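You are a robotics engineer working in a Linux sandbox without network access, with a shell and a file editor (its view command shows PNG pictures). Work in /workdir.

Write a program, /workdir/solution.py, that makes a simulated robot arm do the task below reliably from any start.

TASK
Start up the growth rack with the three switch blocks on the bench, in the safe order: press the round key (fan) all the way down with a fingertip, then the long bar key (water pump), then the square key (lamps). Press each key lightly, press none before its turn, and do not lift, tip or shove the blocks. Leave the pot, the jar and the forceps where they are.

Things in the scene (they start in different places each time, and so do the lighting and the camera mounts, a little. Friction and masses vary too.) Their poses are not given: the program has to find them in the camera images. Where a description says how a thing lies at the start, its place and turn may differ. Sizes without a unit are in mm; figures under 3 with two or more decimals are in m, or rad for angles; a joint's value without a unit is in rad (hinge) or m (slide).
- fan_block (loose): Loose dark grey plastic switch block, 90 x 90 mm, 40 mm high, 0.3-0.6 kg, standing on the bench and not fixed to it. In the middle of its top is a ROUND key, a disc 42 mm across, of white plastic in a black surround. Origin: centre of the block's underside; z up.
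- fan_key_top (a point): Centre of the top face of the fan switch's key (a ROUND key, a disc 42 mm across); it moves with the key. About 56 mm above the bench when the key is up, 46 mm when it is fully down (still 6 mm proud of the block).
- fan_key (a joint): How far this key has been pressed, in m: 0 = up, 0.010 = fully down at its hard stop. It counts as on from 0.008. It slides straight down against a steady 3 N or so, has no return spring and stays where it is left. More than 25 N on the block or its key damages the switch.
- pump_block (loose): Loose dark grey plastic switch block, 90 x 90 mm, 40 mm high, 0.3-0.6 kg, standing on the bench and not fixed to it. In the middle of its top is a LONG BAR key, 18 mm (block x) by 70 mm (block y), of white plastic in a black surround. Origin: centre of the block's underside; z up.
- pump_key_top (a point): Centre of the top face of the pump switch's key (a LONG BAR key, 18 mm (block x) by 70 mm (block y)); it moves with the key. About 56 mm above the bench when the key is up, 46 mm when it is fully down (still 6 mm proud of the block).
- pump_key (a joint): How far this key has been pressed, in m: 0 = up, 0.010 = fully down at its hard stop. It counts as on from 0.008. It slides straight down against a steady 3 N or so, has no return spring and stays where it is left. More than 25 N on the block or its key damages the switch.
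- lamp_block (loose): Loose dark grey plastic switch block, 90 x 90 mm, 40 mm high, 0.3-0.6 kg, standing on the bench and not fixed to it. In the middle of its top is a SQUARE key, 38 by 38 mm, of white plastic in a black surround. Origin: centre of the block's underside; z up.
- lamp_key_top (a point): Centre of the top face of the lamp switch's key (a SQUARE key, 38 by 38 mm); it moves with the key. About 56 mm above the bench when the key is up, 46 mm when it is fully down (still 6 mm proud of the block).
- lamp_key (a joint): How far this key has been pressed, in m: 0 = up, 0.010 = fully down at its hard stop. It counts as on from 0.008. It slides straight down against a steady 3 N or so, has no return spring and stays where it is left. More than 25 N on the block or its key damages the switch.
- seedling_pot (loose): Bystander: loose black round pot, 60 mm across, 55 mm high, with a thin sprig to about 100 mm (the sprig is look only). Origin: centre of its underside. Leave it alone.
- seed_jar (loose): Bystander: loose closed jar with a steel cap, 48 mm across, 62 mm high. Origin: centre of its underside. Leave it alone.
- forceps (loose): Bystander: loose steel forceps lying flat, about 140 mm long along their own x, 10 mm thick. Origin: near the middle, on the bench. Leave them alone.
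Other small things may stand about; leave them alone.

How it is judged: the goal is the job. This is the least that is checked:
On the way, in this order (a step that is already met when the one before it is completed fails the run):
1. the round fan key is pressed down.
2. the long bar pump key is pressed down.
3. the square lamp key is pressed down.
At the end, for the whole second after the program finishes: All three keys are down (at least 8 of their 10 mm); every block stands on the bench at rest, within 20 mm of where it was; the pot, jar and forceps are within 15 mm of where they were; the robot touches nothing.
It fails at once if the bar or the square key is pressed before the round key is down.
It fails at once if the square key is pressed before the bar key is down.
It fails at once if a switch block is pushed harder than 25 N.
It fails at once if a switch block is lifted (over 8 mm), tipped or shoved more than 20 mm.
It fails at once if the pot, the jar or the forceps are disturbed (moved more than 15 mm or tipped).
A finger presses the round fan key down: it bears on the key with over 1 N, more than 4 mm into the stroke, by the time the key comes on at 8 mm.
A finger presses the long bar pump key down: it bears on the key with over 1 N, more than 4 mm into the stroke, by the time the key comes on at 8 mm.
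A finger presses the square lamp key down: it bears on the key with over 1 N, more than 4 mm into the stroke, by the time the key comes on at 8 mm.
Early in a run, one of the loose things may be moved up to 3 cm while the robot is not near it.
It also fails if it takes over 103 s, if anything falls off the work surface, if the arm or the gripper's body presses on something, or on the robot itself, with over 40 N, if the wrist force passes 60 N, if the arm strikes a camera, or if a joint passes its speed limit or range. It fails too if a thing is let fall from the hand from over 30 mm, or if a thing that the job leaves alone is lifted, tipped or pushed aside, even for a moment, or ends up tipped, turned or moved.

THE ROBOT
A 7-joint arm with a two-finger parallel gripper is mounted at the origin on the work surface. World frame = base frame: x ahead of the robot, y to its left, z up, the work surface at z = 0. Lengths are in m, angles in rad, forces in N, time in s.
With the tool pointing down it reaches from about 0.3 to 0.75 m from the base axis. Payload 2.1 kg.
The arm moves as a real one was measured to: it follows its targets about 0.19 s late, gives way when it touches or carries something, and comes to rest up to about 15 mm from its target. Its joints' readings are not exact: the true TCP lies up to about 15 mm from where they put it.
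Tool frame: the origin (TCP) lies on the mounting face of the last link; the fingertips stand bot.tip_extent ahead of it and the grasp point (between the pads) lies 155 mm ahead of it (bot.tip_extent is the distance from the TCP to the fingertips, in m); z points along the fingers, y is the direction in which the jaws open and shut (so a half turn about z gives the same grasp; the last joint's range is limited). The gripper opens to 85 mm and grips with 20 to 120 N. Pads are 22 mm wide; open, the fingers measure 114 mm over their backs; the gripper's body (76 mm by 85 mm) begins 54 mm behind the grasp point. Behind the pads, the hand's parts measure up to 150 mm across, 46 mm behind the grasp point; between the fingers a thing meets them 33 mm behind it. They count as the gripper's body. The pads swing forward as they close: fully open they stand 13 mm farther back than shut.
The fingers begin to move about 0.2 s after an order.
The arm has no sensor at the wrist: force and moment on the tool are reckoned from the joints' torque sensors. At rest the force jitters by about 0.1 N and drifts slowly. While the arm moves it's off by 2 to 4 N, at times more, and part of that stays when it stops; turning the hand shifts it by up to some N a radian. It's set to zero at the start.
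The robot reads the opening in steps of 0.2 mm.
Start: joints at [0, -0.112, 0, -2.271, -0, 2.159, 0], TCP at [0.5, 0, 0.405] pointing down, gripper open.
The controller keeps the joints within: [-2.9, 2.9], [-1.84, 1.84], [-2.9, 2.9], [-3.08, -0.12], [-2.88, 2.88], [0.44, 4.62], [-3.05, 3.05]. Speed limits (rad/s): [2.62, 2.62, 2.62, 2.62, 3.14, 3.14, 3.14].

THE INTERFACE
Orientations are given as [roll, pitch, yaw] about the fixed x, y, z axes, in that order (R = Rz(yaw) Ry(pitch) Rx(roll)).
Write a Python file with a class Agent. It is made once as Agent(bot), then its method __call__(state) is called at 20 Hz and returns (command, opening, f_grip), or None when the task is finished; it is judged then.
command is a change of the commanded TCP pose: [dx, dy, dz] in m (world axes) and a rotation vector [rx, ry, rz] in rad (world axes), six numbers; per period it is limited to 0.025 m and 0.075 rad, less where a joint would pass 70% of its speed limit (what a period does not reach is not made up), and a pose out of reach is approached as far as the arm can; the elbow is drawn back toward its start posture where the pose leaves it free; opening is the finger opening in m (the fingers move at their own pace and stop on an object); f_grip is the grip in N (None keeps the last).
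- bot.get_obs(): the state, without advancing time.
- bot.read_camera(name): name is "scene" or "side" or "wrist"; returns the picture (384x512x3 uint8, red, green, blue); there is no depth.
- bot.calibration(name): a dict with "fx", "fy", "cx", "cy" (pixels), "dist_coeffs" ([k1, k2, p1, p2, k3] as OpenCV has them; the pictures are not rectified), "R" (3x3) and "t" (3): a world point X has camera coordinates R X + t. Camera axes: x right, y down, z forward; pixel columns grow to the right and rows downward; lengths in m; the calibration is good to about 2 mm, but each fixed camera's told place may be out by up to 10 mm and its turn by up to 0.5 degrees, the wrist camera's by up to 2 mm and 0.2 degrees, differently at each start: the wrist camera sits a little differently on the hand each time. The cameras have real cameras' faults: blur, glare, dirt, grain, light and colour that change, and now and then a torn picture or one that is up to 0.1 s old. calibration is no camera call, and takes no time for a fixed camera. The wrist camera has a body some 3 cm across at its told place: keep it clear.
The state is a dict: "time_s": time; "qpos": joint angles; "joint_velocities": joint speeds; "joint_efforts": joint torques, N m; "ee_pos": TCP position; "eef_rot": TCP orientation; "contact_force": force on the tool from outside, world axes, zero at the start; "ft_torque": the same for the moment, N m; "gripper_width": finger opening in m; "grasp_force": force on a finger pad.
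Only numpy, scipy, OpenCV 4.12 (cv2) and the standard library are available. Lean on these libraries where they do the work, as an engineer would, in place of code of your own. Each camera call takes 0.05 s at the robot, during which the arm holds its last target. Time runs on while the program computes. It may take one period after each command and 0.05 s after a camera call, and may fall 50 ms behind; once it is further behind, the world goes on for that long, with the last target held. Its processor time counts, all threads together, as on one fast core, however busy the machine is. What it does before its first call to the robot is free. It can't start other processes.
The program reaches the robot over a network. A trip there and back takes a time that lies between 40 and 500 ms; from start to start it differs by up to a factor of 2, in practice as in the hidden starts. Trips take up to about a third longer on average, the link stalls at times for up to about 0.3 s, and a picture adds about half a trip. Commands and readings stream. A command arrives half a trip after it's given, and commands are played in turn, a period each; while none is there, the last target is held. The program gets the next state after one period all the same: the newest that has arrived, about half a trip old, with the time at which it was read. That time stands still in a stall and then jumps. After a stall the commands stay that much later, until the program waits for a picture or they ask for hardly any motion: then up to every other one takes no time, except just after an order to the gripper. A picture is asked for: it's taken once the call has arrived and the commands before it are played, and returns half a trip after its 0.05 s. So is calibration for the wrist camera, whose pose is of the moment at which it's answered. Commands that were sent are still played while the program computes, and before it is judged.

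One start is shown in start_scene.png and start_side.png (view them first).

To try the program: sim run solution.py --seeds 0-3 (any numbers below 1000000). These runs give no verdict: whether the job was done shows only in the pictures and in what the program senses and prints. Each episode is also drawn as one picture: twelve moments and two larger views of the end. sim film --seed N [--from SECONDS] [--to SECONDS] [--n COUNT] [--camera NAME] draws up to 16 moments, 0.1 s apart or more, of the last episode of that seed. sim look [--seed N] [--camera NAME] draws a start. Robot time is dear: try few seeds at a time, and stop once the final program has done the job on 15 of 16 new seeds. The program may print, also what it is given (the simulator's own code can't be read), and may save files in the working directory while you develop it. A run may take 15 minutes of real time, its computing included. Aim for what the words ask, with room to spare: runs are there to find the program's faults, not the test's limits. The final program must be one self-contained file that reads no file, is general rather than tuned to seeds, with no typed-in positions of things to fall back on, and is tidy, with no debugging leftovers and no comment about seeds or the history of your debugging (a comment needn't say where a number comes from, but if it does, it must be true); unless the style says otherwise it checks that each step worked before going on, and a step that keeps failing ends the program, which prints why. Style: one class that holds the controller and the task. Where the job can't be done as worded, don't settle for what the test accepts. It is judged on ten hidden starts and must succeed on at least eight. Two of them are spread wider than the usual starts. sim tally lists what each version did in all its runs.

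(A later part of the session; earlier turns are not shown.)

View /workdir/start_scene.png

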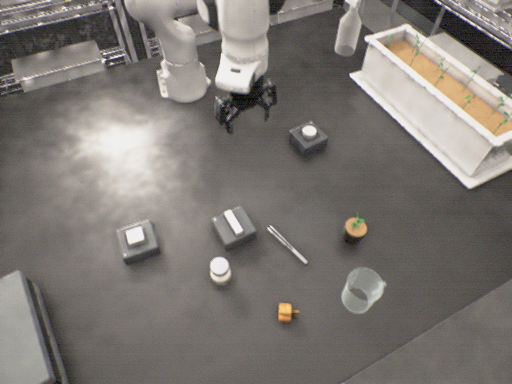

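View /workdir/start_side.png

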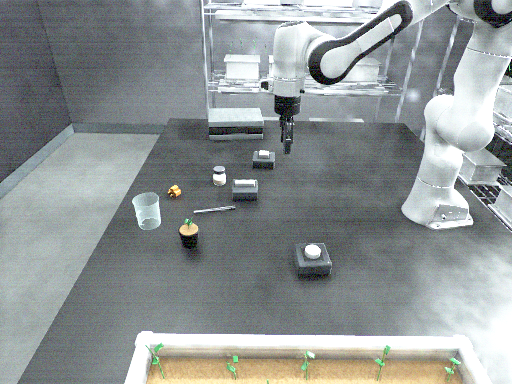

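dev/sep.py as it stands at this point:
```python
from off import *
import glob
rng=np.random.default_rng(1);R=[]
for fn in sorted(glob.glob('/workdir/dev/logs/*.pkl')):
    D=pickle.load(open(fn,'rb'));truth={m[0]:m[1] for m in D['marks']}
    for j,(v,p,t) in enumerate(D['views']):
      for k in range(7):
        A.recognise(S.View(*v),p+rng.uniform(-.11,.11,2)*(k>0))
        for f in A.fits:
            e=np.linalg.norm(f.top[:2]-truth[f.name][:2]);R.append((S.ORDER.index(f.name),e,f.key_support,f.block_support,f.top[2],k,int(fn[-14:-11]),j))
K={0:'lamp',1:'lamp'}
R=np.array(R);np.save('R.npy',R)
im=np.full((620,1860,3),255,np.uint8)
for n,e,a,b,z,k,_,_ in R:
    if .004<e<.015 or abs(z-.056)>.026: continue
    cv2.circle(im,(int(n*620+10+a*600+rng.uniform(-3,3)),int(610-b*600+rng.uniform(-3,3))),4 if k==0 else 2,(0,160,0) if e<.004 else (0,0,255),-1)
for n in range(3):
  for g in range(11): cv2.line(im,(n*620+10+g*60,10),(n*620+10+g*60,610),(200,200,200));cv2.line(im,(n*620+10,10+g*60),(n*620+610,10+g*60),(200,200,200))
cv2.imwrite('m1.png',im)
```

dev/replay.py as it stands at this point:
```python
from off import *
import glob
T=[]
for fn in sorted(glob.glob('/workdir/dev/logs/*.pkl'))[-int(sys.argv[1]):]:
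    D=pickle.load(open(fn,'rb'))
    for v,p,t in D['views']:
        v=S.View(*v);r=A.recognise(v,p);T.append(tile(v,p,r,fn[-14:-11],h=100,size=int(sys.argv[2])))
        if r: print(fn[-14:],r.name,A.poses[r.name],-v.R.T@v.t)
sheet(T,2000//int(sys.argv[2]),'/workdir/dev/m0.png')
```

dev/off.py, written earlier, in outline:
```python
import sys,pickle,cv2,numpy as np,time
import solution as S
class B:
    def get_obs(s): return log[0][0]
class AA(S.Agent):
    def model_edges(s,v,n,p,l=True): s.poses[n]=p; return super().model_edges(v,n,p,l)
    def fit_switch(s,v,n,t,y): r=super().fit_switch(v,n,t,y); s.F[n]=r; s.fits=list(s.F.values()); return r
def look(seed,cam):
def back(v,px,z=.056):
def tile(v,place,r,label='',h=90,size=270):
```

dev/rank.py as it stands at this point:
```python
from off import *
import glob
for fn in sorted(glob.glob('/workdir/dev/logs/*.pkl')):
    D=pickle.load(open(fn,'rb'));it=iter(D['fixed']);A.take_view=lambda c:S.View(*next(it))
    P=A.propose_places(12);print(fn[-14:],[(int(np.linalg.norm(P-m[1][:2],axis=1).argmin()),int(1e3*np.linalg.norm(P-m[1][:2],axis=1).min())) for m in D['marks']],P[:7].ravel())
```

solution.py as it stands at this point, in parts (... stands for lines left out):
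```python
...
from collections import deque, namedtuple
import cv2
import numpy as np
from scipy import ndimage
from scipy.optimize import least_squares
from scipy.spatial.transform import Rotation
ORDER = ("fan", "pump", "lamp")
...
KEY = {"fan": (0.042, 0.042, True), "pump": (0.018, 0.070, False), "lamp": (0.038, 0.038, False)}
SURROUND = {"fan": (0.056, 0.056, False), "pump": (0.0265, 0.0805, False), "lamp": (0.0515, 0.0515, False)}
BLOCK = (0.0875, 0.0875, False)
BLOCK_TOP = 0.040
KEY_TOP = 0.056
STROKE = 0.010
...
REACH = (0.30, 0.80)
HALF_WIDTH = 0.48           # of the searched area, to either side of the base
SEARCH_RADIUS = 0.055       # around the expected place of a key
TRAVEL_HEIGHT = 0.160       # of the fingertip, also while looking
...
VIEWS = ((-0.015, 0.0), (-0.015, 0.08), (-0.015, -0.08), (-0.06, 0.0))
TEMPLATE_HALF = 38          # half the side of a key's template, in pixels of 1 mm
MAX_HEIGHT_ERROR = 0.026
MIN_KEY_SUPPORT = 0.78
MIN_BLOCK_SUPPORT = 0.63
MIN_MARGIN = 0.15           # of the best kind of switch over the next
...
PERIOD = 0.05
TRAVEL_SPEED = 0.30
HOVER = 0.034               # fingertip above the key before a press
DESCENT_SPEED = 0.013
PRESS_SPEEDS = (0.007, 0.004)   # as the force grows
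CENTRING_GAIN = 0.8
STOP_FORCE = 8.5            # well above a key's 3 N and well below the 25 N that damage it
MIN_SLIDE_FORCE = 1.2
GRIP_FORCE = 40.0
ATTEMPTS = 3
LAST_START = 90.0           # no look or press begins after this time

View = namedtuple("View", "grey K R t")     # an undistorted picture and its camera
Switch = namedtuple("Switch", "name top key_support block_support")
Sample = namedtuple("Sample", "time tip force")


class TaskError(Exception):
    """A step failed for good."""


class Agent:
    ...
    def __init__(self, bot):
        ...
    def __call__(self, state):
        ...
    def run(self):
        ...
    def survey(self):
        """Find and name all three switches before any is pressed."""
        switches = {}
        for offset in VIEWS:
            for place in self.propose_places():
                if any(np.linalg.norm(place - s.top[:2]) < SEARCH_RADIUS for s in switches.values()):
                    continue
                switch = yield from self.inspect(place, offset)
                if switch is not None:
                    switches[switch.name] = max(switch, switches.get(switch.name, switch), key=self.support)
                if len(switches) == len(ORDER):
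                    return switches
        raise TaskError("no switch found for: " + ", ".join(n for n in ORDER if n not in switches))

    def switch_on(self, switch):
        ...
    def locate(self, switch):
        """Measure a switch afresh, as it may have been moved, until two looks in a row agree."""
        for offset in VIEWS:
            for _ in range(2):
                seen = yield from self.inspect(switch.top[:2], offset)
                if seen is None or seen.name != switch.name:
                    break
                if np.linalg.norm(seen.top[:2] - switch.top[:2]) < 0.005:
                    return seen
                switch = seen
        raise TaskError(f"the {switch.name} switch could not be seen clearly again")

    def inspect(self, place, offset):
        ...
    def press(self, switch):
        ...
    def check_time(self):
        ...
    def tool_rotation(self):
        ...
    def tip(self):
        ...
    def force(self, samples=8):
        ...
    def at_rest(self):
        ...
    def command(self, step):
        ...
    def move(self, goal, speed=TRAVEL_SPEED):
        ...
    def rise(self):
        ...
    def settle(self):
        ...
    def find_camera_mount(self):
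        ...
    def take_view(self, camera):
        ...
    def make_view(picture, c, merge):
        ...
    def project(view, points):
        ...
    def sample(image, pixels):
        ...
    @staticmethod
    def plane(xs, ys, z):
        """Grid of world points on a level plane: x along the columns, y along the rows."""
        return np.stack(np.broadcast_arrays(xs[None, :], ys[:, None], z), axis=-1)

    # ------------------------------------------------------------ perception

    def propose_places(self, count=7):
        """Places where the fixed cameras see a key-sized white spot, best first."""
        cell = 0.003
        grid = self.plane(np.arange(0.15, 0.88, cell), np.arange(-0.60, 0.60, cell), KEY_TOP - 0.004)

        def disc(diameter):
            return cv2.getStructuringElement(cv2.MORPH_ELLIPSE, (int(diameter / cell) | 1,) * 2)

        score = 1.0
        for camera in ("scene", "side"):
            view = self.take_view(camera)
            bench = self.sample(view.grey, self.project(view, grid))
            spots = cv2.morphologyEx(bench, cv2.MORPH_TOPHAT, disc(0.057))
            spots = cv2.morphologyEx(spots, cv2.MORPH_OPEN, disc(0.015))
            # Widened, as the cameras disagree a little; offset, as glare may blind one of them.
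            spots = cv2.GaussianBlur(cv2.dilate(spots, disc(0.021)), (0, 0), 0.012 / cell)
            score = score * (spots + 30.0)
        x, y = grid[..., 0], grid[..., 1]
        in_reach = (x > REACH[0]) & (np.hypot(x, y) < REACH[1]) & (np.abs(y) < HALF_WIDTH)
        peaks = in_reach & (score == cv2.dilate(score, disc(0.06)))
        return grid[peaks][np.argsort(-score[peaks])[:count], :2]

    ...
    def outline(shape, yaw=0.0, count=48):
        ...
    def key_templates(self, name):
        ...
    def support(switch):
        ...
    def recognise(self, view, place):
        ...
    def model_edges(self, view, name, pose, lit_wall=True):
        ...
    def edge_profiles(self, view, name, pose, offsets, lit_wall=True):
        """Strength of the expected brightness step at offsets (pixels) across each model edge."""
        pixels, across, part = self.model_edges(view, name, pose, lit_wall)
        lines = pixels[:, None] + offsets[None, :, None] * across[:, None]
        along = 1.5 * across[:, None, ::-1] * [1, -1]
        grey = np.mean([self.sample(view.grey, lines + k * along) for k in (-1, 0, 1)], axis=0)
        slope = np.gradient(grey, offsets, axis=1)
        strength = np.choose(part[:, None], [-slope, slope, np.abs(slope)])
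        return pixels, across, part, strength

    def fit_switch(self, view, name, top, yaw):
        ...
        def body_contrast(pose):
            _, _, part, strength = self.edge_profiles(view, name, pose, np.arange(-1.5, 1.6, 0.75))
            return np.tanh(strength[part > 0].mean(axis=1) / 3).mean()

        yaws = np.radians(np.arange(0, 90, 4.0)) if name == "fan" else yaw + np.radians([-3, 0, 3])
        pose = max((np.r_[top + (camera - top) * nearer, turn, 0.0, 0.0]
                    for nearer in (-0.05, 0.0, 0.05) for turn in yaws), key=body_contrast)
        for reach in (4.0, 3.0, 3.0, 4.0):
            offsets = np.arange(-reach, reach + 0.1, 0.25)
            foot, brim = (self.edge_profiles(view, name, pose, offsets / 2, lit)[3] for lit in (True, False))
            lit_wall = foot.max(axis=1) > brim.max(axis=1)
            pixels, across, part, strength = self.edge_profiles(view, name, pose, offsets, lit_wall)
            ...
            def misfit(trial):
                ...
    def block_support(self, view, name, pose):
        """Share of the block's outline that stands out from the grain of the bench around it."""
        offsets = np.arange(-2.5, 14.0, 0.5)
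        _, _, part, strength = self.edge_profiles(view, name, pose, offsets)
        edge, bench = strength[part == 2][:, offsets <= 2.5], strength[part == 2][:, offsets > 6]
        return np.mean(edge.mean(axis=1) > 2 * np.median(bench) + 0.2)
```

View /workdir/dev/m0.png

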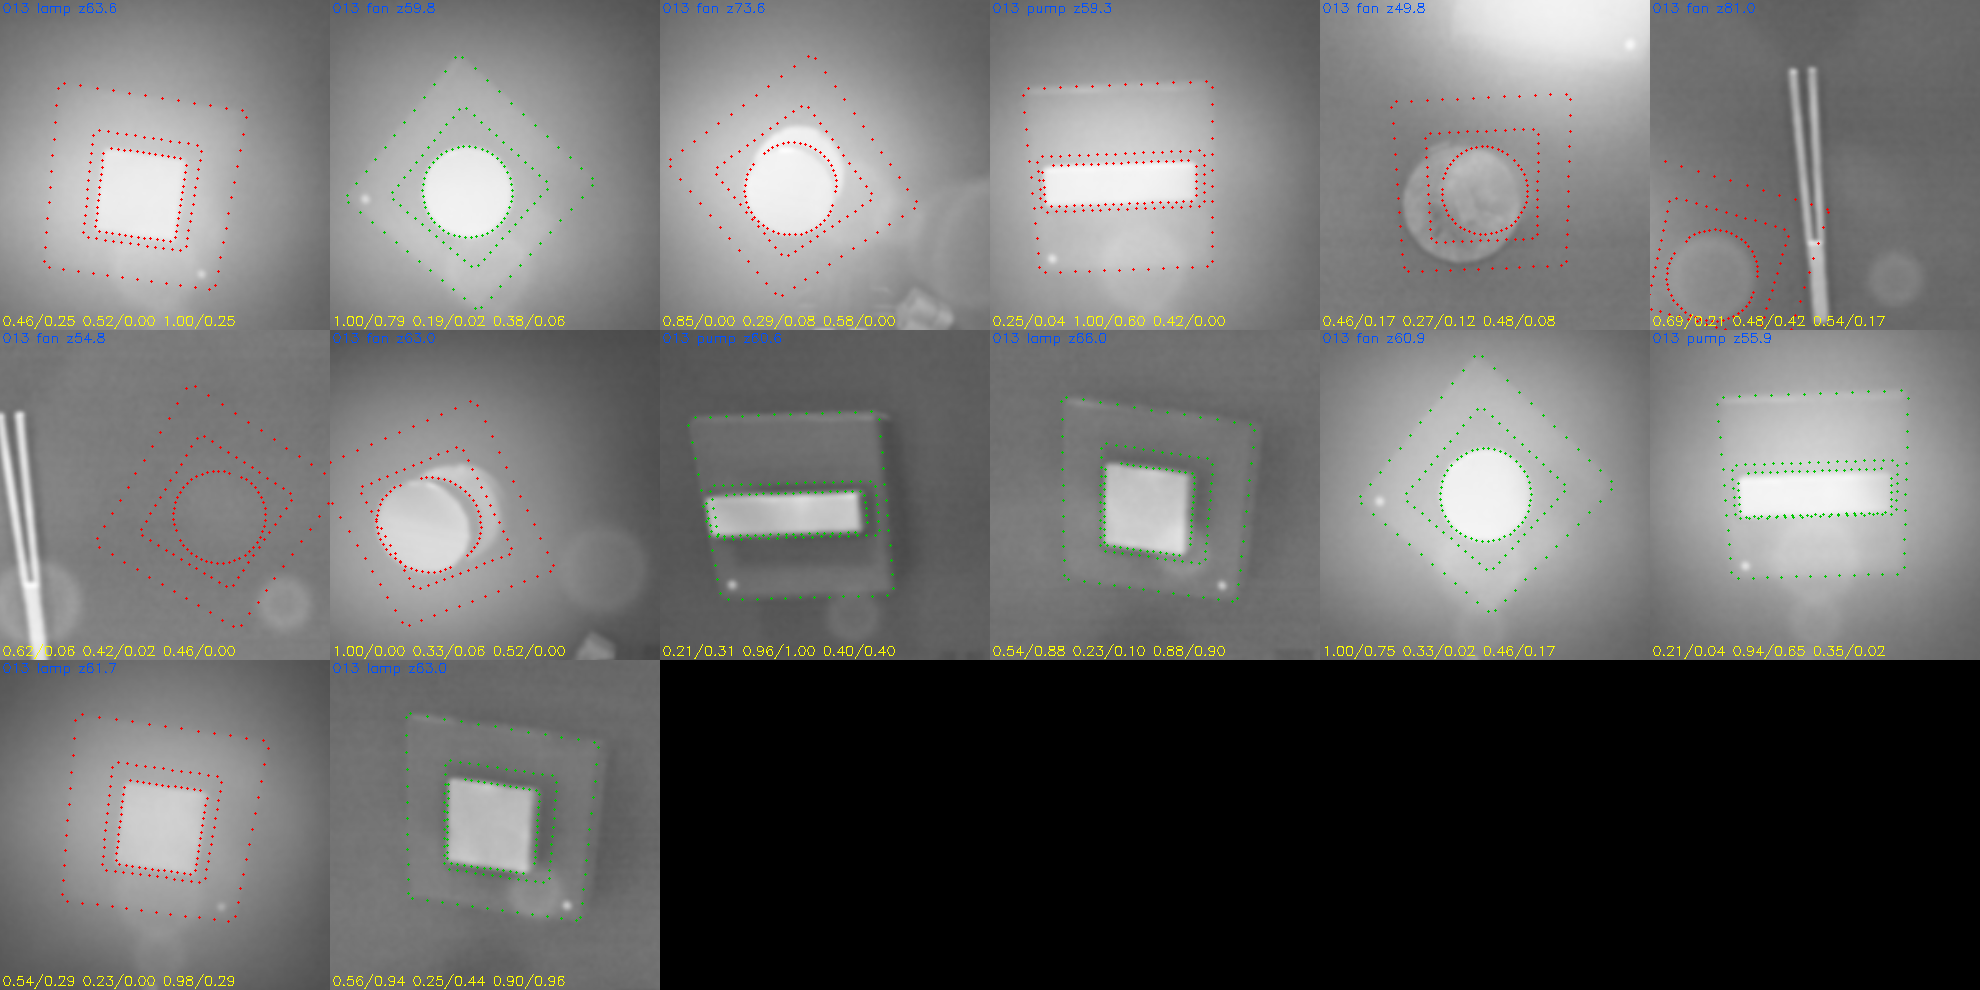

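```bash
cd /workdir; python3 - <<'E'
s=open('solution.py').read()
def rep(a,b):
    global s
    assert s.count(a)==1,a
    s=s.replace(a,b)
rep('''        return pixels, across, part, strength
''','''        return Profiles(pixels, across, part, slope, strength)
''')
rep('''Sample = namedtuple''','''Profiles = namedtuple("Profiles", "pixels across part slope strength")
Sample = namedtuple''')
rep('''"""Strength of the expected brightness step at offsets (pixels) across each model edge."""''','''"""Brightness slope, and strength of the expected step, at offsets (pixels) across each model edge."""''')
rep('''            _, _, part, strength = self.edge_profiles(view, name, pose, np.arange(-1.5, 1.6, 0.75))
            return np.tanh(strength[part > 0].mean(axis=1) / 3).mean()''','''            profiles = self.edge_profiles(view, name, pose, np.arange(-1.5, 1.6, 0.75))
            return np.tanh(profiles.strength[profiles.part > 0].mean(axis=1) / 3).mean()''')
rep("offsets / 2, lit)[3] for lit in (True, False))","offsets / 2, lit) for lit in (True, False))")
rep("foot.max(axis=1) > brim.max(axis=1)","foot.strength.max(axis=1) > brim.strength.max(axis=1)")
rep("pixels, across, part, strength = self.edge_profiles","pixels, across, part, _, strength = self.edge_profiles")
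rep('''        _, _, part, strength = self.edge_profiles(view, name, pose, offsets)
        edge, bench = strength[part == 2][:, offsets <= 2.5], strength[part == 2][:, offsets > 6]
        return np.mean(edge.mean(axis=1) > 2 * np.median(bench) + 0.2)
''','''        profiles = self.edge_profiles(view, name, pose, offsets)
        slope = profiles.slope[profiles.part == 2]
        steps = np.abs(slope - np.median(slope, axis=1, keepdims=True))     # less the even slope of glare
        return np.mean(steps[:, offsets <= 2.5].mean(axis=1) > 2.5 * np.median(steps[:, offsets > 6]) + 0.25)
''')
rep('''        for offset in VIEWS:
            for place in self.propose_places():''','''        for attempt, offset in enumerate(VIEWS):
            for place in self.propose_places(count=4 + 2 * attempt):''')
rep("def propose_places(self, count=7)","def propose_places(self, count)")
open('solution.py','w').write(s)
E
cd dev; python3 sep.py; python3 replay.py 1 330 >/dev/null
```

View /workdir/dev/m1.png

View /workdir/dev/m0.png

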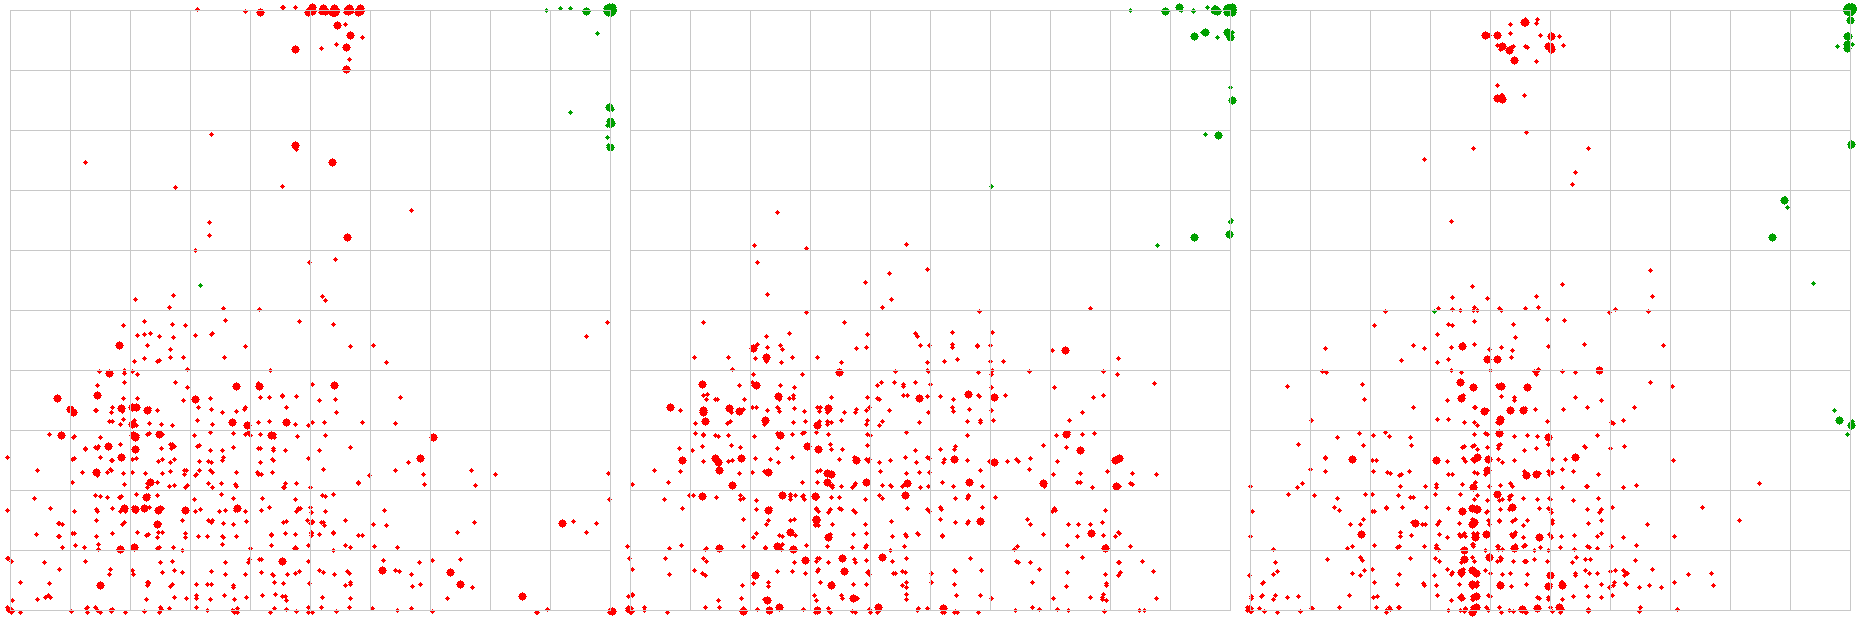

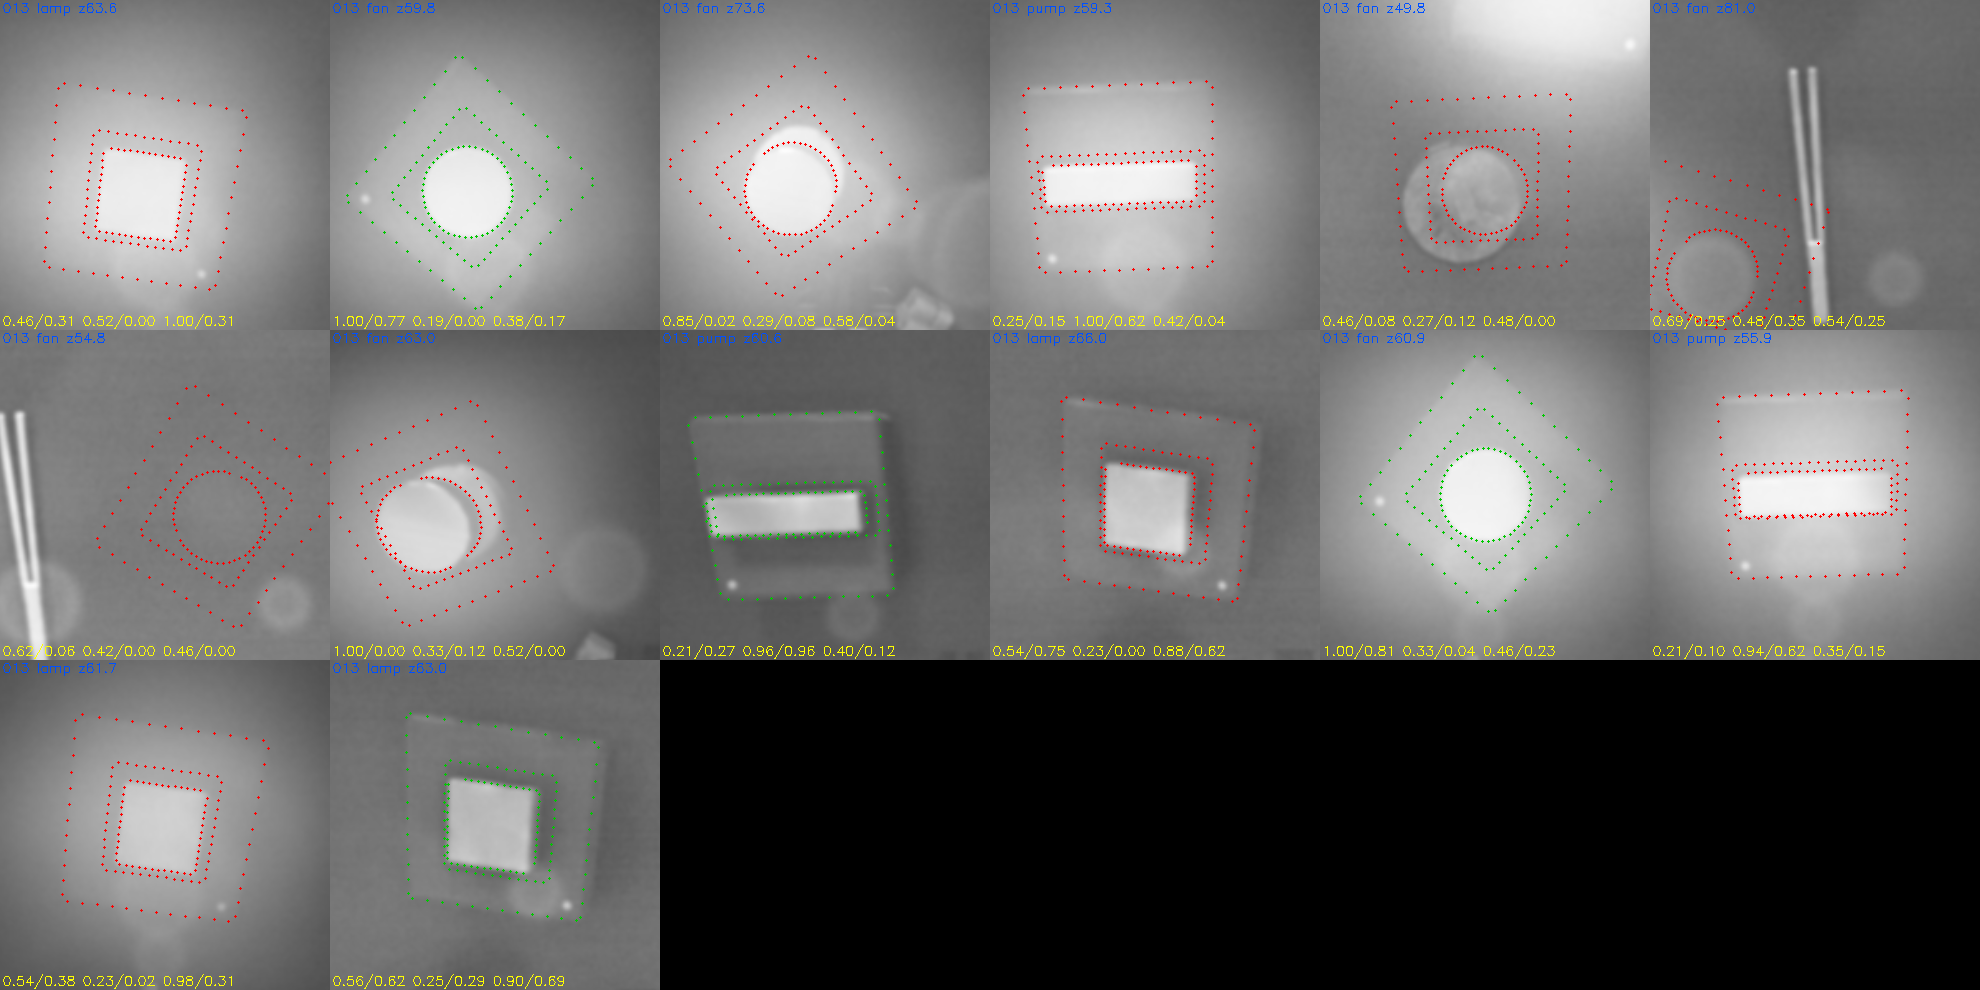

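```bash
cd /workdir/dev; cat > var.py <<'E'
from off import *
import glob
rng=np.random.default_rng(1);R=[];off=np.arange(-2.5,14,.5)
for fn in sorted(glob.glob('/workdir/dev/logs/*.pkl')):
    D=pickle.load(open(fn,'rb'));truth={m[0]:m[1] for m in D['marks']}
    for j,(v,p,t) in enumerate(D['views']):
      v=S.View(*v)
      for k in range(8):
        A.recognise(v,p+rng.uniform(-.09,.09,2)*(k>0))
        for f in A.fits:
            e=np.linalg.norm(f.top[:2]-truth[f.name][:2])
            if f.key_support>.75 and abs(f.top[2]-.056)<.026 and (e<.004 and k==0 or e>.015):
                P=A.edge_profiles(v,f.name,A.poses[f.name],off);R.append((e<.004,f.key_support,P.slope[P.part==2],f.name,fn[-14:-11],j))
pickle.dump(R,open('var.pkl','wb'))
E
python3 var.py; cat > var2.py <<'E'
import pickle,numpy as np
np.set_printoptions(precision=2,suppress=True,linewidth=200)
R=pickle.load(open('var.pkl','rb'));off=np.arange(-2.5,14,.5)
for seg in(1,4,6,12):
 for k,fl in((2,.05),(2,.1),(2,.15),(3,.05),(3,.1)):
  def f(s):
    s=s.reshape(-1,seg,len(off)).mean(1);st=np.abs(s-np.median(s,1,keepdims=True))
    return np.mean(st[:,off<=2.5].mean(1)>k*np.median(st[:,off>6])+fl)
  T=np.sort([f(r[2]) for r in R if r[0]]);F=np.sort([f(r[2]) for r in R if not r[0]])
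  print(seg,k,fl,T[:6],F[-8:],len(T),len(F))
E
python3 var2.py
```

```text
1 2 0.05 [0.62 0.77 0.79 0.81 0.83 0.83] [0.48 0.48 0.48 0.5  0.52 0.54 0.54 0.62] 93 72
1 2 0.1 [0.52 0.69 0.77 0.77 0.79 0.81] [0.46 0.46 0.46 0.48 0.48 0.48 0.52 0.62] 93 72
1 2 0.15 [0.44 0.56 0.75 0.75 0.77 0.79] [0.42 0.42 0.44 0.46 0.46 0.46 0.5  0.56] 93 72
1 3 0.05 [0.35 0.5  0.6  0.62 0.67 0.69] [0.38 0.38 0.42 0.42 0.42 0.44 0.44 0.44] 93 72
1 3 0.1 [0.33 0.46 0.56 0.6  0.65 0.67] [0.33 0.33 0.35 0.38 0.42 0.44 0.44 0.44] 93 72
4 2 0.05 [0.83 0.83 0.92 0.92 0.92 0.92] [0.5  0.5  0.5  0.58 0.58 0.67 0.67 0.67] 93 72
4 2 0.1 [0.83 0.83 0.92 0.92 0.92 0.92] [0.42 0.42 0.5  0.5  0.5  0.58 0.67 0.67] 93 72
4 2 0.15 [0.83 0.83 0.83 0.83 0.83 0.92] [0.42 0.42 0.5  0.5  0.5  0.58 0.67 0.67] 93 72
4 3 0.05 [0.75 0.75 0.75 0.83 0.83 0.83] [0.42 0.42 0.42 0.42 0.42 0.42 0.42 0.5 ] 93 72
4 3 0.1 [0.75 0.75 0.75 0.83 0.83 0.83] [0.33 0.33 0.42 0.42 0.42 0.42 0.42 0.5 ] 93 72
6 2 0.05 [0.75 0.88 1.   1.   1.   1.  ] [0.5  0.5  0.5  0.5  0.62 0.62 0.75 0.75] 93 72
6 2 0.1 [0.75 0.88 1.   1.   1.   1.  ] [0.5  0.5  0.5  0.5  0.5  0.62 0.75 0.75] 93 72
6 2 0.15 [0.75 0.88 0.88 1.   1.   1.  ] [0.38 0.5  0.5  0.5  0.5  0.62 0.75 0.75] 93 72
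6 3 0.05 [0.75 0.75 0.88 0.88 0.88 0.88] [0.38 0.38 0.5  0.5  0.5  0.5  0.62 0.75] 93 72
6 3 0.1 [0.75 0.75 0.88 0.88 0.88 0.88] [0.38 0.38 0.38 0.38 0.5  0.5  0.5  0.75] 93 72
12 2 0.05 [0.75 1.   1.   1.   1.   1.  ] [0.5  0.5  0.5  0.5  0.5  0.75 0.75 0.75] 93 72
12 2 0.1 [0.75 1.   1.   1.   1.   1.  ] [0.5  0.5  0.5  0.5  0.5  0.5  0.75 0.75] 93 72
12 2 0.15 [0.75 1.   1.   1.   1.   1.  ] [0.5  0.5  0.5  0.5  0.5  0.5  0.5  0.75] 93 72
12 3 0.05 [0.75 0.75 1.   1.   1.   1.  ] [0.5  0.5  0.5  0.5  0.5  0.5  0.5  0.75] 93 72
12 3 0.1 [0.75 0.75 1.   1.   1.   1.  ] [0.25 0.25 0.5  0.5  0.5  0.5  0.5  0.75] 93 72
```

```bash
cd /workdir; python3 - <<'E'
s=open('solution.py').read()
def rep(a,b):
    global s
    assert s.count(a)==1,a
    s=s.replace(a,b)
rep('''        slope = profiles.slope[profiles.part == 2]
        steps = np.abs(slope - np.median(slope, axis=1, keepdims=True))     # less the even slope of glare
''','''        # Average along thirds of each side against grain, and take out the even slope of glare.
        slope = profiles.slope[profiles.part == 2].reshape(12, -1, len(offsets)).mean(axis=1)
        steps = np.abs(slope - np.median(slope, axis=1, keepdims=True))
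''')
rep("> 2.5 * np.median(steps[:, offsets > 6]) + 0.25)","> 3 * np.median(steps[:, offsets > 6]) + 0.1)")
open('solution.py','w').write(s)
E
sim run solution.py --seeds 28,3000,3001,3002,3003 | grep -v drawn
```

```text
seed 28: ran (60.0 s, 1.88 s of it while the program computed)
  peaks (forces smoothed over 0.04 s; joint_speed as a share of its limit): {'wrist_N': 8.8, 'joint_speed': 0.52}
  printed:
    fan key at [ 0.57  -0.02   0.058]: slid against 3.3 N, hard stop 7 mm below its seen top
    pump key at [ 0.575 -0.304  0.059]: slid against 2.7 N, hard stop 7 mm below its seen top
    lamp key at [0.626 0.298 0.064]: slid against 3.1 N, hard stop 12 mm below its seen top
    All three keys are down.
seed 3000: ran (57.84 s, 1.57 s of it while the program computed)
  peaks (forces smoothed over 0.04 s; joint_speed as a share of its limit): {'wrist_N': 10.72, 'joint_speed': 0.35}
  printed:
    fan key at [0.445 0.195 0.059]: slid against 3.1 N, hard stop 8 mm below its seen top
    pump key at [ 0.597 -0.32   0.058]: slid against 3.8 N, hard stop 6 mm below its seen top
    lamp key at [ 0.478 -0.102  0.06 ]: slid against 2.5 N, hard stop 10 mm below its seen top
    All three keys are down.
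seed 3001: ran (56.95 s, 1.58 s of it while the program computed)
  peaks (forces smoothed over 0.04 s; joint_speed as a share of its limit): {'wrist_N': 9.21, 'joint_speed': 0.24}
  printed:
    fan key at [0.52  0.224 0.061]: slid against 3.0 N, hard stop 10 mm below its seen top
    pump key at [0.576 0.1   0.06 ]: slid against 2.8 N, hard stop 9 mm below its seen top
    lamp key at [ 0.606 -0.311  0.064]: slid against 3.1 N, hard stop 12 mm below its seen top
    All three keys are down.
seed 3002: ran (57.88 s, 1.57 s of it while the program computed)
  peaks (forces smoothed over 0.04 s; joint_speed as a share of its limit): {'wrist_N': 11.22, 'joint_speed': 0.3}
  printed:
    fan key at [0.592 0.141 0.061]: slid against 3.0 N, hard stop 9 mm below its seen top
    pump key at [ 0.557 -0.053  0.059]: slid against 3.8 N, hard stop 8 mm below its seen top
    lamp key at [ 0.593 -0.285  0.064]: slid against 2.9 N, hard stop 12 mm below its seen top
    All three keys are down.
seed 3003: ran (58.0 s, 1.51 s of it while the program computed)
  peaks (forces smoothed over 0.04 s; joint_speed as a share of its limit): {'wrist_N': 10.38, 'joint_speed': 0.28}
  printed:
    fan key at [0.588 0.233 0.061]: slid against 3.1 N, hard stop 9 mm below its seen top
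    pump key at [0.59  0.003 0.06 ]: slid against 3.1 N, hard stop 8 mm below its seen top
    lamp key at [ 0.639 -0.149  0.062]: slid against 3.4 N, hard stop 10 mm below its seen top
    All three keys are down.
5 run
```

```bash
cd /workdir; for r in 3004-3007 3008-3011 3012-3015; do sim run solution.py --seeds $r | grep -v drawn; done; sim tally; ls -t pics | head -20
```

```text
seed 3004: ran (58.72 s, 1.57 s of it while the program computed)
  peaks (forces smoothed over 0.04 s; joint_speed as a share of its limit): {'wrist_N': 9.42, 'joint_speed': 0.3}
  printed:
    fan key at [ 0.59  -0.142  0.062]: slid against 3.7 N, hard stop 11 mm below its seen top
    pump key at [ 0.467 -0.186  0.059]: slid against 2.8 N, hard stop 8 mm below its seen top
    lamp key at [0.628 0.297 0.063]: slid against 2.7 N, hard stop 11 mm below its seen top
    All three keys are down.
seed 3005: ran (58.49 s, 1.54 s of it while the program computed)
  peaks (forces smoothed over 0.04 s; joint_speed as a share of its limit): {'wrist_N': 10.31, 'joint_speed': 0.21}
  printed:
    fan key at [0.505 0.328 0.062]: slid against 3.6 N, hard stop 10 mm below its seen top
    pump key at [ 0.646 -0.064  0.062]: slid against 2.3 N, hard stop 10 mm below its seen top
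    lamp key at [ 0.482 -0.135  0.062]: slid against 3.8 N, hard stop 11 mm below its seen top
    All three keys are down.
seed 3006: ran (62.07 s, 1.57 s of it while the program computed)
  peaks (forces smoothed over 0.04 s; joint_speed as a share of its limit): {'wrist_N': 10.61, 'joint_speed': 0.19}
  printed:
    fan key at [0.501 0.315 0.061]: slid against 2.6 N, hard stop 9 mm below its seen top
    pump key at [ 0.483 -0.291  0.061]: slid against 3.2 N, hard stop 10 mm below its seen top
    lamp key at [0.527 0.033 0.061]: slid against 3.3 N, hard stop 10 mm below its seen top
    All three keys are down.
seed 3007: ran (57.38 s, 1.52 s of it while the program computed)
  peaks (forces smoothed over 0.04 s; joint_speed as a share of its limit): {'wrist_N': 10.42, 'joint_speed': 0.23}
  printed:
    fan key at [ 0.544 -0.134  0.063]: slid against 3.9 N, hard stop 12 mm below its seen top
    pump key at [0.547 0.058 0.059]: slid against 3.1 N, hard stop 8 mm below its seen top
    lamp key at [0.524 0.375 0.064]: slid against 3.9 N, hard stop 12 mm below its seen top
    All three keys are down.
4 run
seed 3008: ran (58.05 s, 1.56 s of it while the program computed)
  peaks (forces smoothed over 0.04 s; joint_speed as a share of its limit): {'wrist_N': 8.43, 'joint_speed': 0.3}
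  printed:
    fan key at [ 0.553 -0.395  0.064]: slid against 3.0 N, hard stop 12 mm below its seen top
    pump key at [ 0.536 -0.029  0.059]: slid against 3.1 N, hard stop 8 mm below its seen top
    lamp key at [0.611 0.307 0.063]: slid against 3.1 N, hard stop 11 mm below its seen top
    All three keys are down.
seed 3009: ran (52.83 s, 1.6 s of it while the program computed)
  peaks (forces smoothed over 0.04 s; joint_speed as a share of its limit): {'wrist_N': 10.29, 'joint_speed': 0.32}
  printed:
    fan key at [ 0.491 -0.095  0.059]: slid against 3.3 N, hard stop 8 mm below its seen top
    pump key at [0.626 0.249 0.058]: slid against 3.5 N, hard stop 5 mm below its seen top
    lamp key at [0.445 0.068 0.06 ]: slid against 2.7 N, hard stop 10 mm below its seen top
    All three keys are down.
seed 3010: ran (57.21 s, 1.6 s of it while the program computed)
  peaks (forces smoothed over 0.04 s; joint_speed as a share of its limit): {'wrist_N': 9.49, 'joint_speed': 0.26}
  printed:
    fan key at [ 0.59  -0.182  0.062]: slid against 3.4 N, hard stop 10 mm below its seen top
    pump key at [0.414 0.318 0.056]: slid against 2.3 N, hard stop 5 mm below its seen top
    lamp key at [ 0.616 -0.018  0.062]: slid against 1.6 N, hard stop 10 mm below its seen top
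    All three keys are down.
seed 3011: ran (57.72 s, 1.57 s of it while the program computed)
  peaks (forces smoothed over 0.04 s; joint_speed as a share of its limit): {'wrist_N': 8.71, 'joint_speed': 0.42}
  printed:
    fan key at [0.534 0.31  0.061]: slid against 3.6 N, hard stop 9 mm below its seen top
    pump key at [ 0.592 -0.093  0.06 ]: slid against 2.7 N, hard stop 8 mm below its seen top
    lamp key at [ 0.667 -0.242  0.062]: slid against 2.2 N, hard stop 10 mm below its seen top
    All three keys are down.
4 run
seed 3012: ran (53.09 s, 1.52 s of it while the program computed)
  peaks (forces smoothed over 0.04 s; joint_speed as a share of its limit): {'wrist_N': 12.89, 'joint_speed': 0.21}
  printed:
    fan key at [0.411 0.226 0.062]: slid against 2.7 N, hard stop 11 mm below its seen top
    pump key at [0.506 0.08  0.06 ]: slid against 2.3 N, hard stop 9 mm below its seen top
    lamp key at [ 0.555 -0.248  0.065]: slid against 3.0 N, hard stop 13 mm below its seen top
    All three keys are down.
seed 3013: ran (53.71 s, 1.51 s of it while the program computed)
  peaks (forces smoothed over 0.04 s; joint_speed as a share of its limit): {'wrist_N': 10.79, 'joint_speed': 0.22}
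  printed:
    fan key at [ 0.595 -0.018  0.06 ]: slid against 2.6 N, hard stop 9 mm below its seen top
    pump key at [0.419 0.239 0.057]: slid against 3.5 N, hard stop 7 mm below its seen top
    lamp key at [ 0.558 -0.201  0.061]: slid against 2.8 N, hard stop 9 mm below its seen top
    All three keys are down.
seed 3014: ran (60.39 s, 1.54 s of it while the program computed)
  peaks (forces smoothed over 0.04 s; joint_speed as a share of its limit): {'wrist_N': 8.32, 'joint_speed': 0.31}
  printed:
    fan key at [ 0.591 -0.085  0.062]: slid against 2.8 N, hard stop 11 mm below its seen top
    pump key at [ 0.528 -0.394  0.063]: slid against 3.1 N, hard stop 11 mm below its seen top
    lamp key at [0.633 0.272 0.063]: slid against 3.1 N, hard stop 11 mm below its seen top
    All three keys are down.
seed 3015: ran (54.82 s, 1.54 s of it while the program computed)
  peaks (forces smoothed over 0.04 s; joint_speed as a share of its limit): {'wrist_N': 12.43, 'joint_speed': 0.23}
  printed:
    fan key at [ 0.42  -0.23   0.063]: slid against 3.1 N, hard stop 13 mm below its seen top
    pump key at [0.589 0.004 0.06 ]: slid against 2.3 N, hard stop 8 mm below its seen top
    lamp key at [0.544 0.248 0.063]: slid against 3.5 N, hard stop 11 mm below its seen top
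    All three keys are down.
4 run
version 1, dev/probe.py: 1 runs, on seeds 0; peak wrist force 1 N, highest fall 0 mm, largest shift of a thing to be left alone 0 mm
version 2, dev/logged.py: 2 runs, on seeds 0-1; peak wrist force 9 N, highest fall 0 mm, largest shift of a thing to be left alone 0 mm
version 3, dev/logged.py: 4 runs, on seeds 7,13,24,27; peak wrist force 15 N, highest fall 0 mm, largest shift of a thing to be left alone 1 mm
version 4, dev/logged.py: 4 runs, on seeds 18,21,25,29; peak wrist force 13 N, highest fall 0 mm, largest shift of a thing to be left alone 0 mm
version 5, dev/logged.py: 1 runs, on seeds 24; peak wrist force 11 N, highest fall 0 mm, largest shift of a thing to be left alone 1 mm
version 6, solution.py: 4 runs, on seeds 1000-1003; peak wrist force 12 N, highest fall 0 mm, largest shift of a thing to be left alone 0 mm
version 7, solution.py: 4 runs, on seeds 2000-2003; peak wrist force 12 N, highest fall 0 mm, largest shift of a thing to be left alone 2 mm
version 8, dev/logged.py: 1 runs, on seeds 2003; peak wrist force 9 N, highest fall 0 mm, largest shift of a thing to be left alone 2 mm
version 9, dev/logged.py: 2 runs, on seeds 28,2003; peak wrist force 10 N, highest fall 0 mm, largest shift of a thing to be left alone 1 mm
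version 10, solution.py as it stands: 17 runs, on seeds 28,3000-3015; peak wrist force 13 N, highest fall 0 mm, largest shift of a thing to be left alone 1 mm
film_40_3015.png
film_40_3014.png
film_40_3013.png
film_40_3012.png
film_36_3011.png
film_36_3010.png
film_36_3009.png
film_36_3008.png
film_32_3007.png
film_32_3006.png
film_32_3005.png
film_32_3004.png
film_28_3003.png
film_28_3002.png
film_28_3001.png
film_28_3000.png
film_28_28.png
film_23_2003.png
film_23_28.png
film_21_2003.png
```

```bash
cd /workdir; python3 - <<'E'
import cv2,glob,numpy as np,pickle
T=[];U=[]
for s in range(3000,3016):
    im=cv2.imread(glob.glob(f'pics/film_*_{s}.png')[0]);T.append(im[790:1040,690:1190])
    U.append(cv2.resize(np.hstack([im[45:200,40:245],im[495:650,940:1145]]),(500,189)))
cv2.imwrite('dev/m0.png',np.vstack([np.hstack([np.vstack([U[r*4+c],T[r*4+c]]) for c in range(4)]) for r in range(4)]))
for f in glob.glob('dev/logs/01[012]*'):
    D=pickle.load(open(f,'rb'));m=np.ones(len(D['log']),bool)
    for _,_,a,b in D['marks']: m[a:b+5]=0
    F=np.array([s['contact_force'] for s,_ in D['log']]);z=np.array([s['ee_pos'][2]-.1734 for s,_ in D['log']]);print(f,np.abs(F[m]).max(0))
E
sim film --seed 2003 --n 16 --camera side; grep -nE "seed|debug|pickle|open\(" solution.py; python3 -m pyflakes solution.py 2>&1 | head -3
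```

View /workdir/dev/m0.png

```text
dev/logs/011_531000.pkl [4.40682352 3.7748553  7.53869362]
dev/logs/012_531000.pkl [2.19458593 4.1505973  3.31200401]
dev/logs/010_414000.pkl [3.46050163 3.61332346 3.89672134]
picture: /workdir/pics/part_0_2003.png
```

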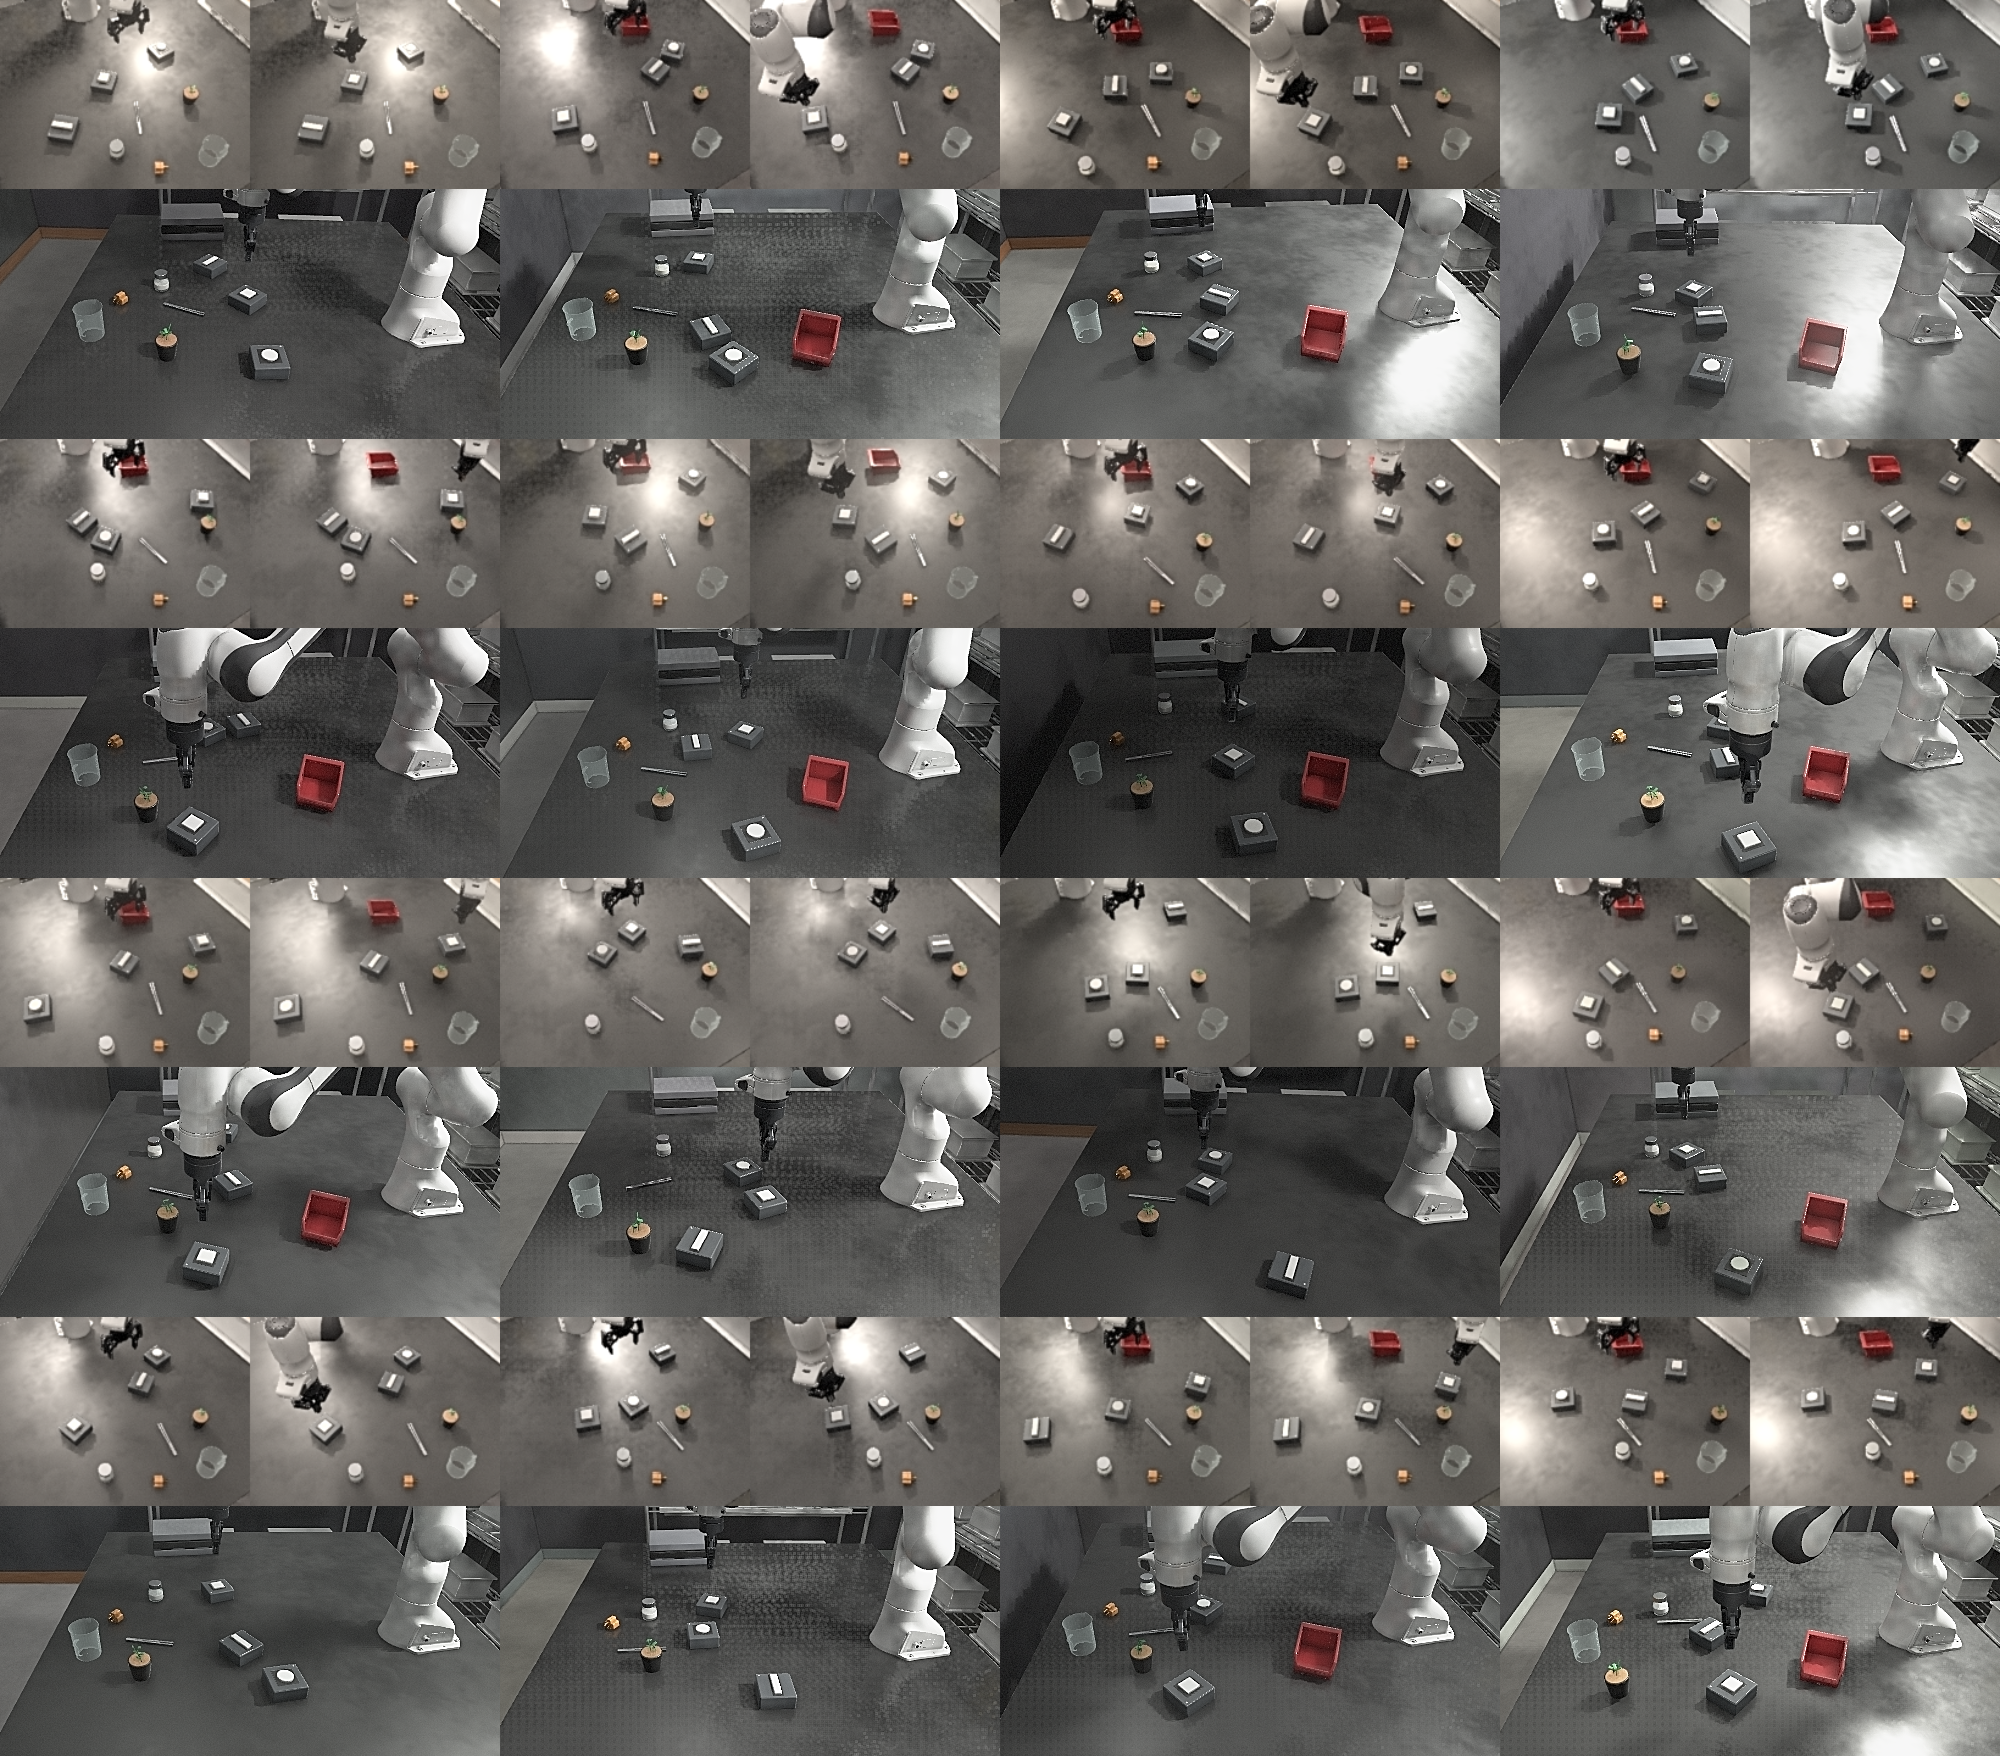

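```bash
cd /workdir; python3 - <<'E'
import glob,numpy as np,pickle
np.set_printoptions(precision=3,suppress=True)
D=pickle.load(open(glob.glob('dev/logs/011*')[0],'rb'));m=np.ones(len(D['log']),bool)
for _,_,a,b in D['marks']: m[a:b+5]=0
F=np.array([s['contact_force'] for s,_ in D['log']]);i=(np.abs(F[:,2])*m).argmax()
for s,t in D['log'][i-10:i+10:2]: print(round(s['time_s'],2),s['ee_pos']-[0,0,.1734],s['contact_force'],np.abs(s['joint_velocities']).max().round(2))
E
sim tally | tail -1
```

```text
15.82 [ 0.721 -0.15   0.161] [0.191 0.986 2.17 ] 1.29
15.92 [ 0.733 -0.161  0.143] [1.316 0.124 1.163] 1.21
16.02 [ 0.74  -0.169  0.115] [ 1.049 -0.573  2.676] 1.14
16.11 [ 0.744 -0.173  0.085] [-0.94  -0.224 -0.644] 1.1
16.21 [ 0.754 -0.176  0.069] [-1.719  0.748 -6.189] 1.2
16.28 [ 0.765 -0.178  0.081] [ 0.283  0.536 -7.539] 1.3
16.42 [ 0.777 -0.181  0.135] [ 2.146 -0.185  1.271] 0.83
16.52 [ 0.778 -0.181  0.164] [ 0.171 -0.356  1.105] 0.4
16.62 [ 0.779 -0.181  0.172] [-0.28   1.005 -0.307] 0.03
16.65 [ 0.779 -0.181  0.172] [ 0.006  1.009 -0.389] 0.03
version 10, solution.py as it stands: 17 runs, on seeds 28,3000-3015; peak wrist force 13 N, highest fall 0 mm, largest shift of a thing to be left alone 1 mm
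```

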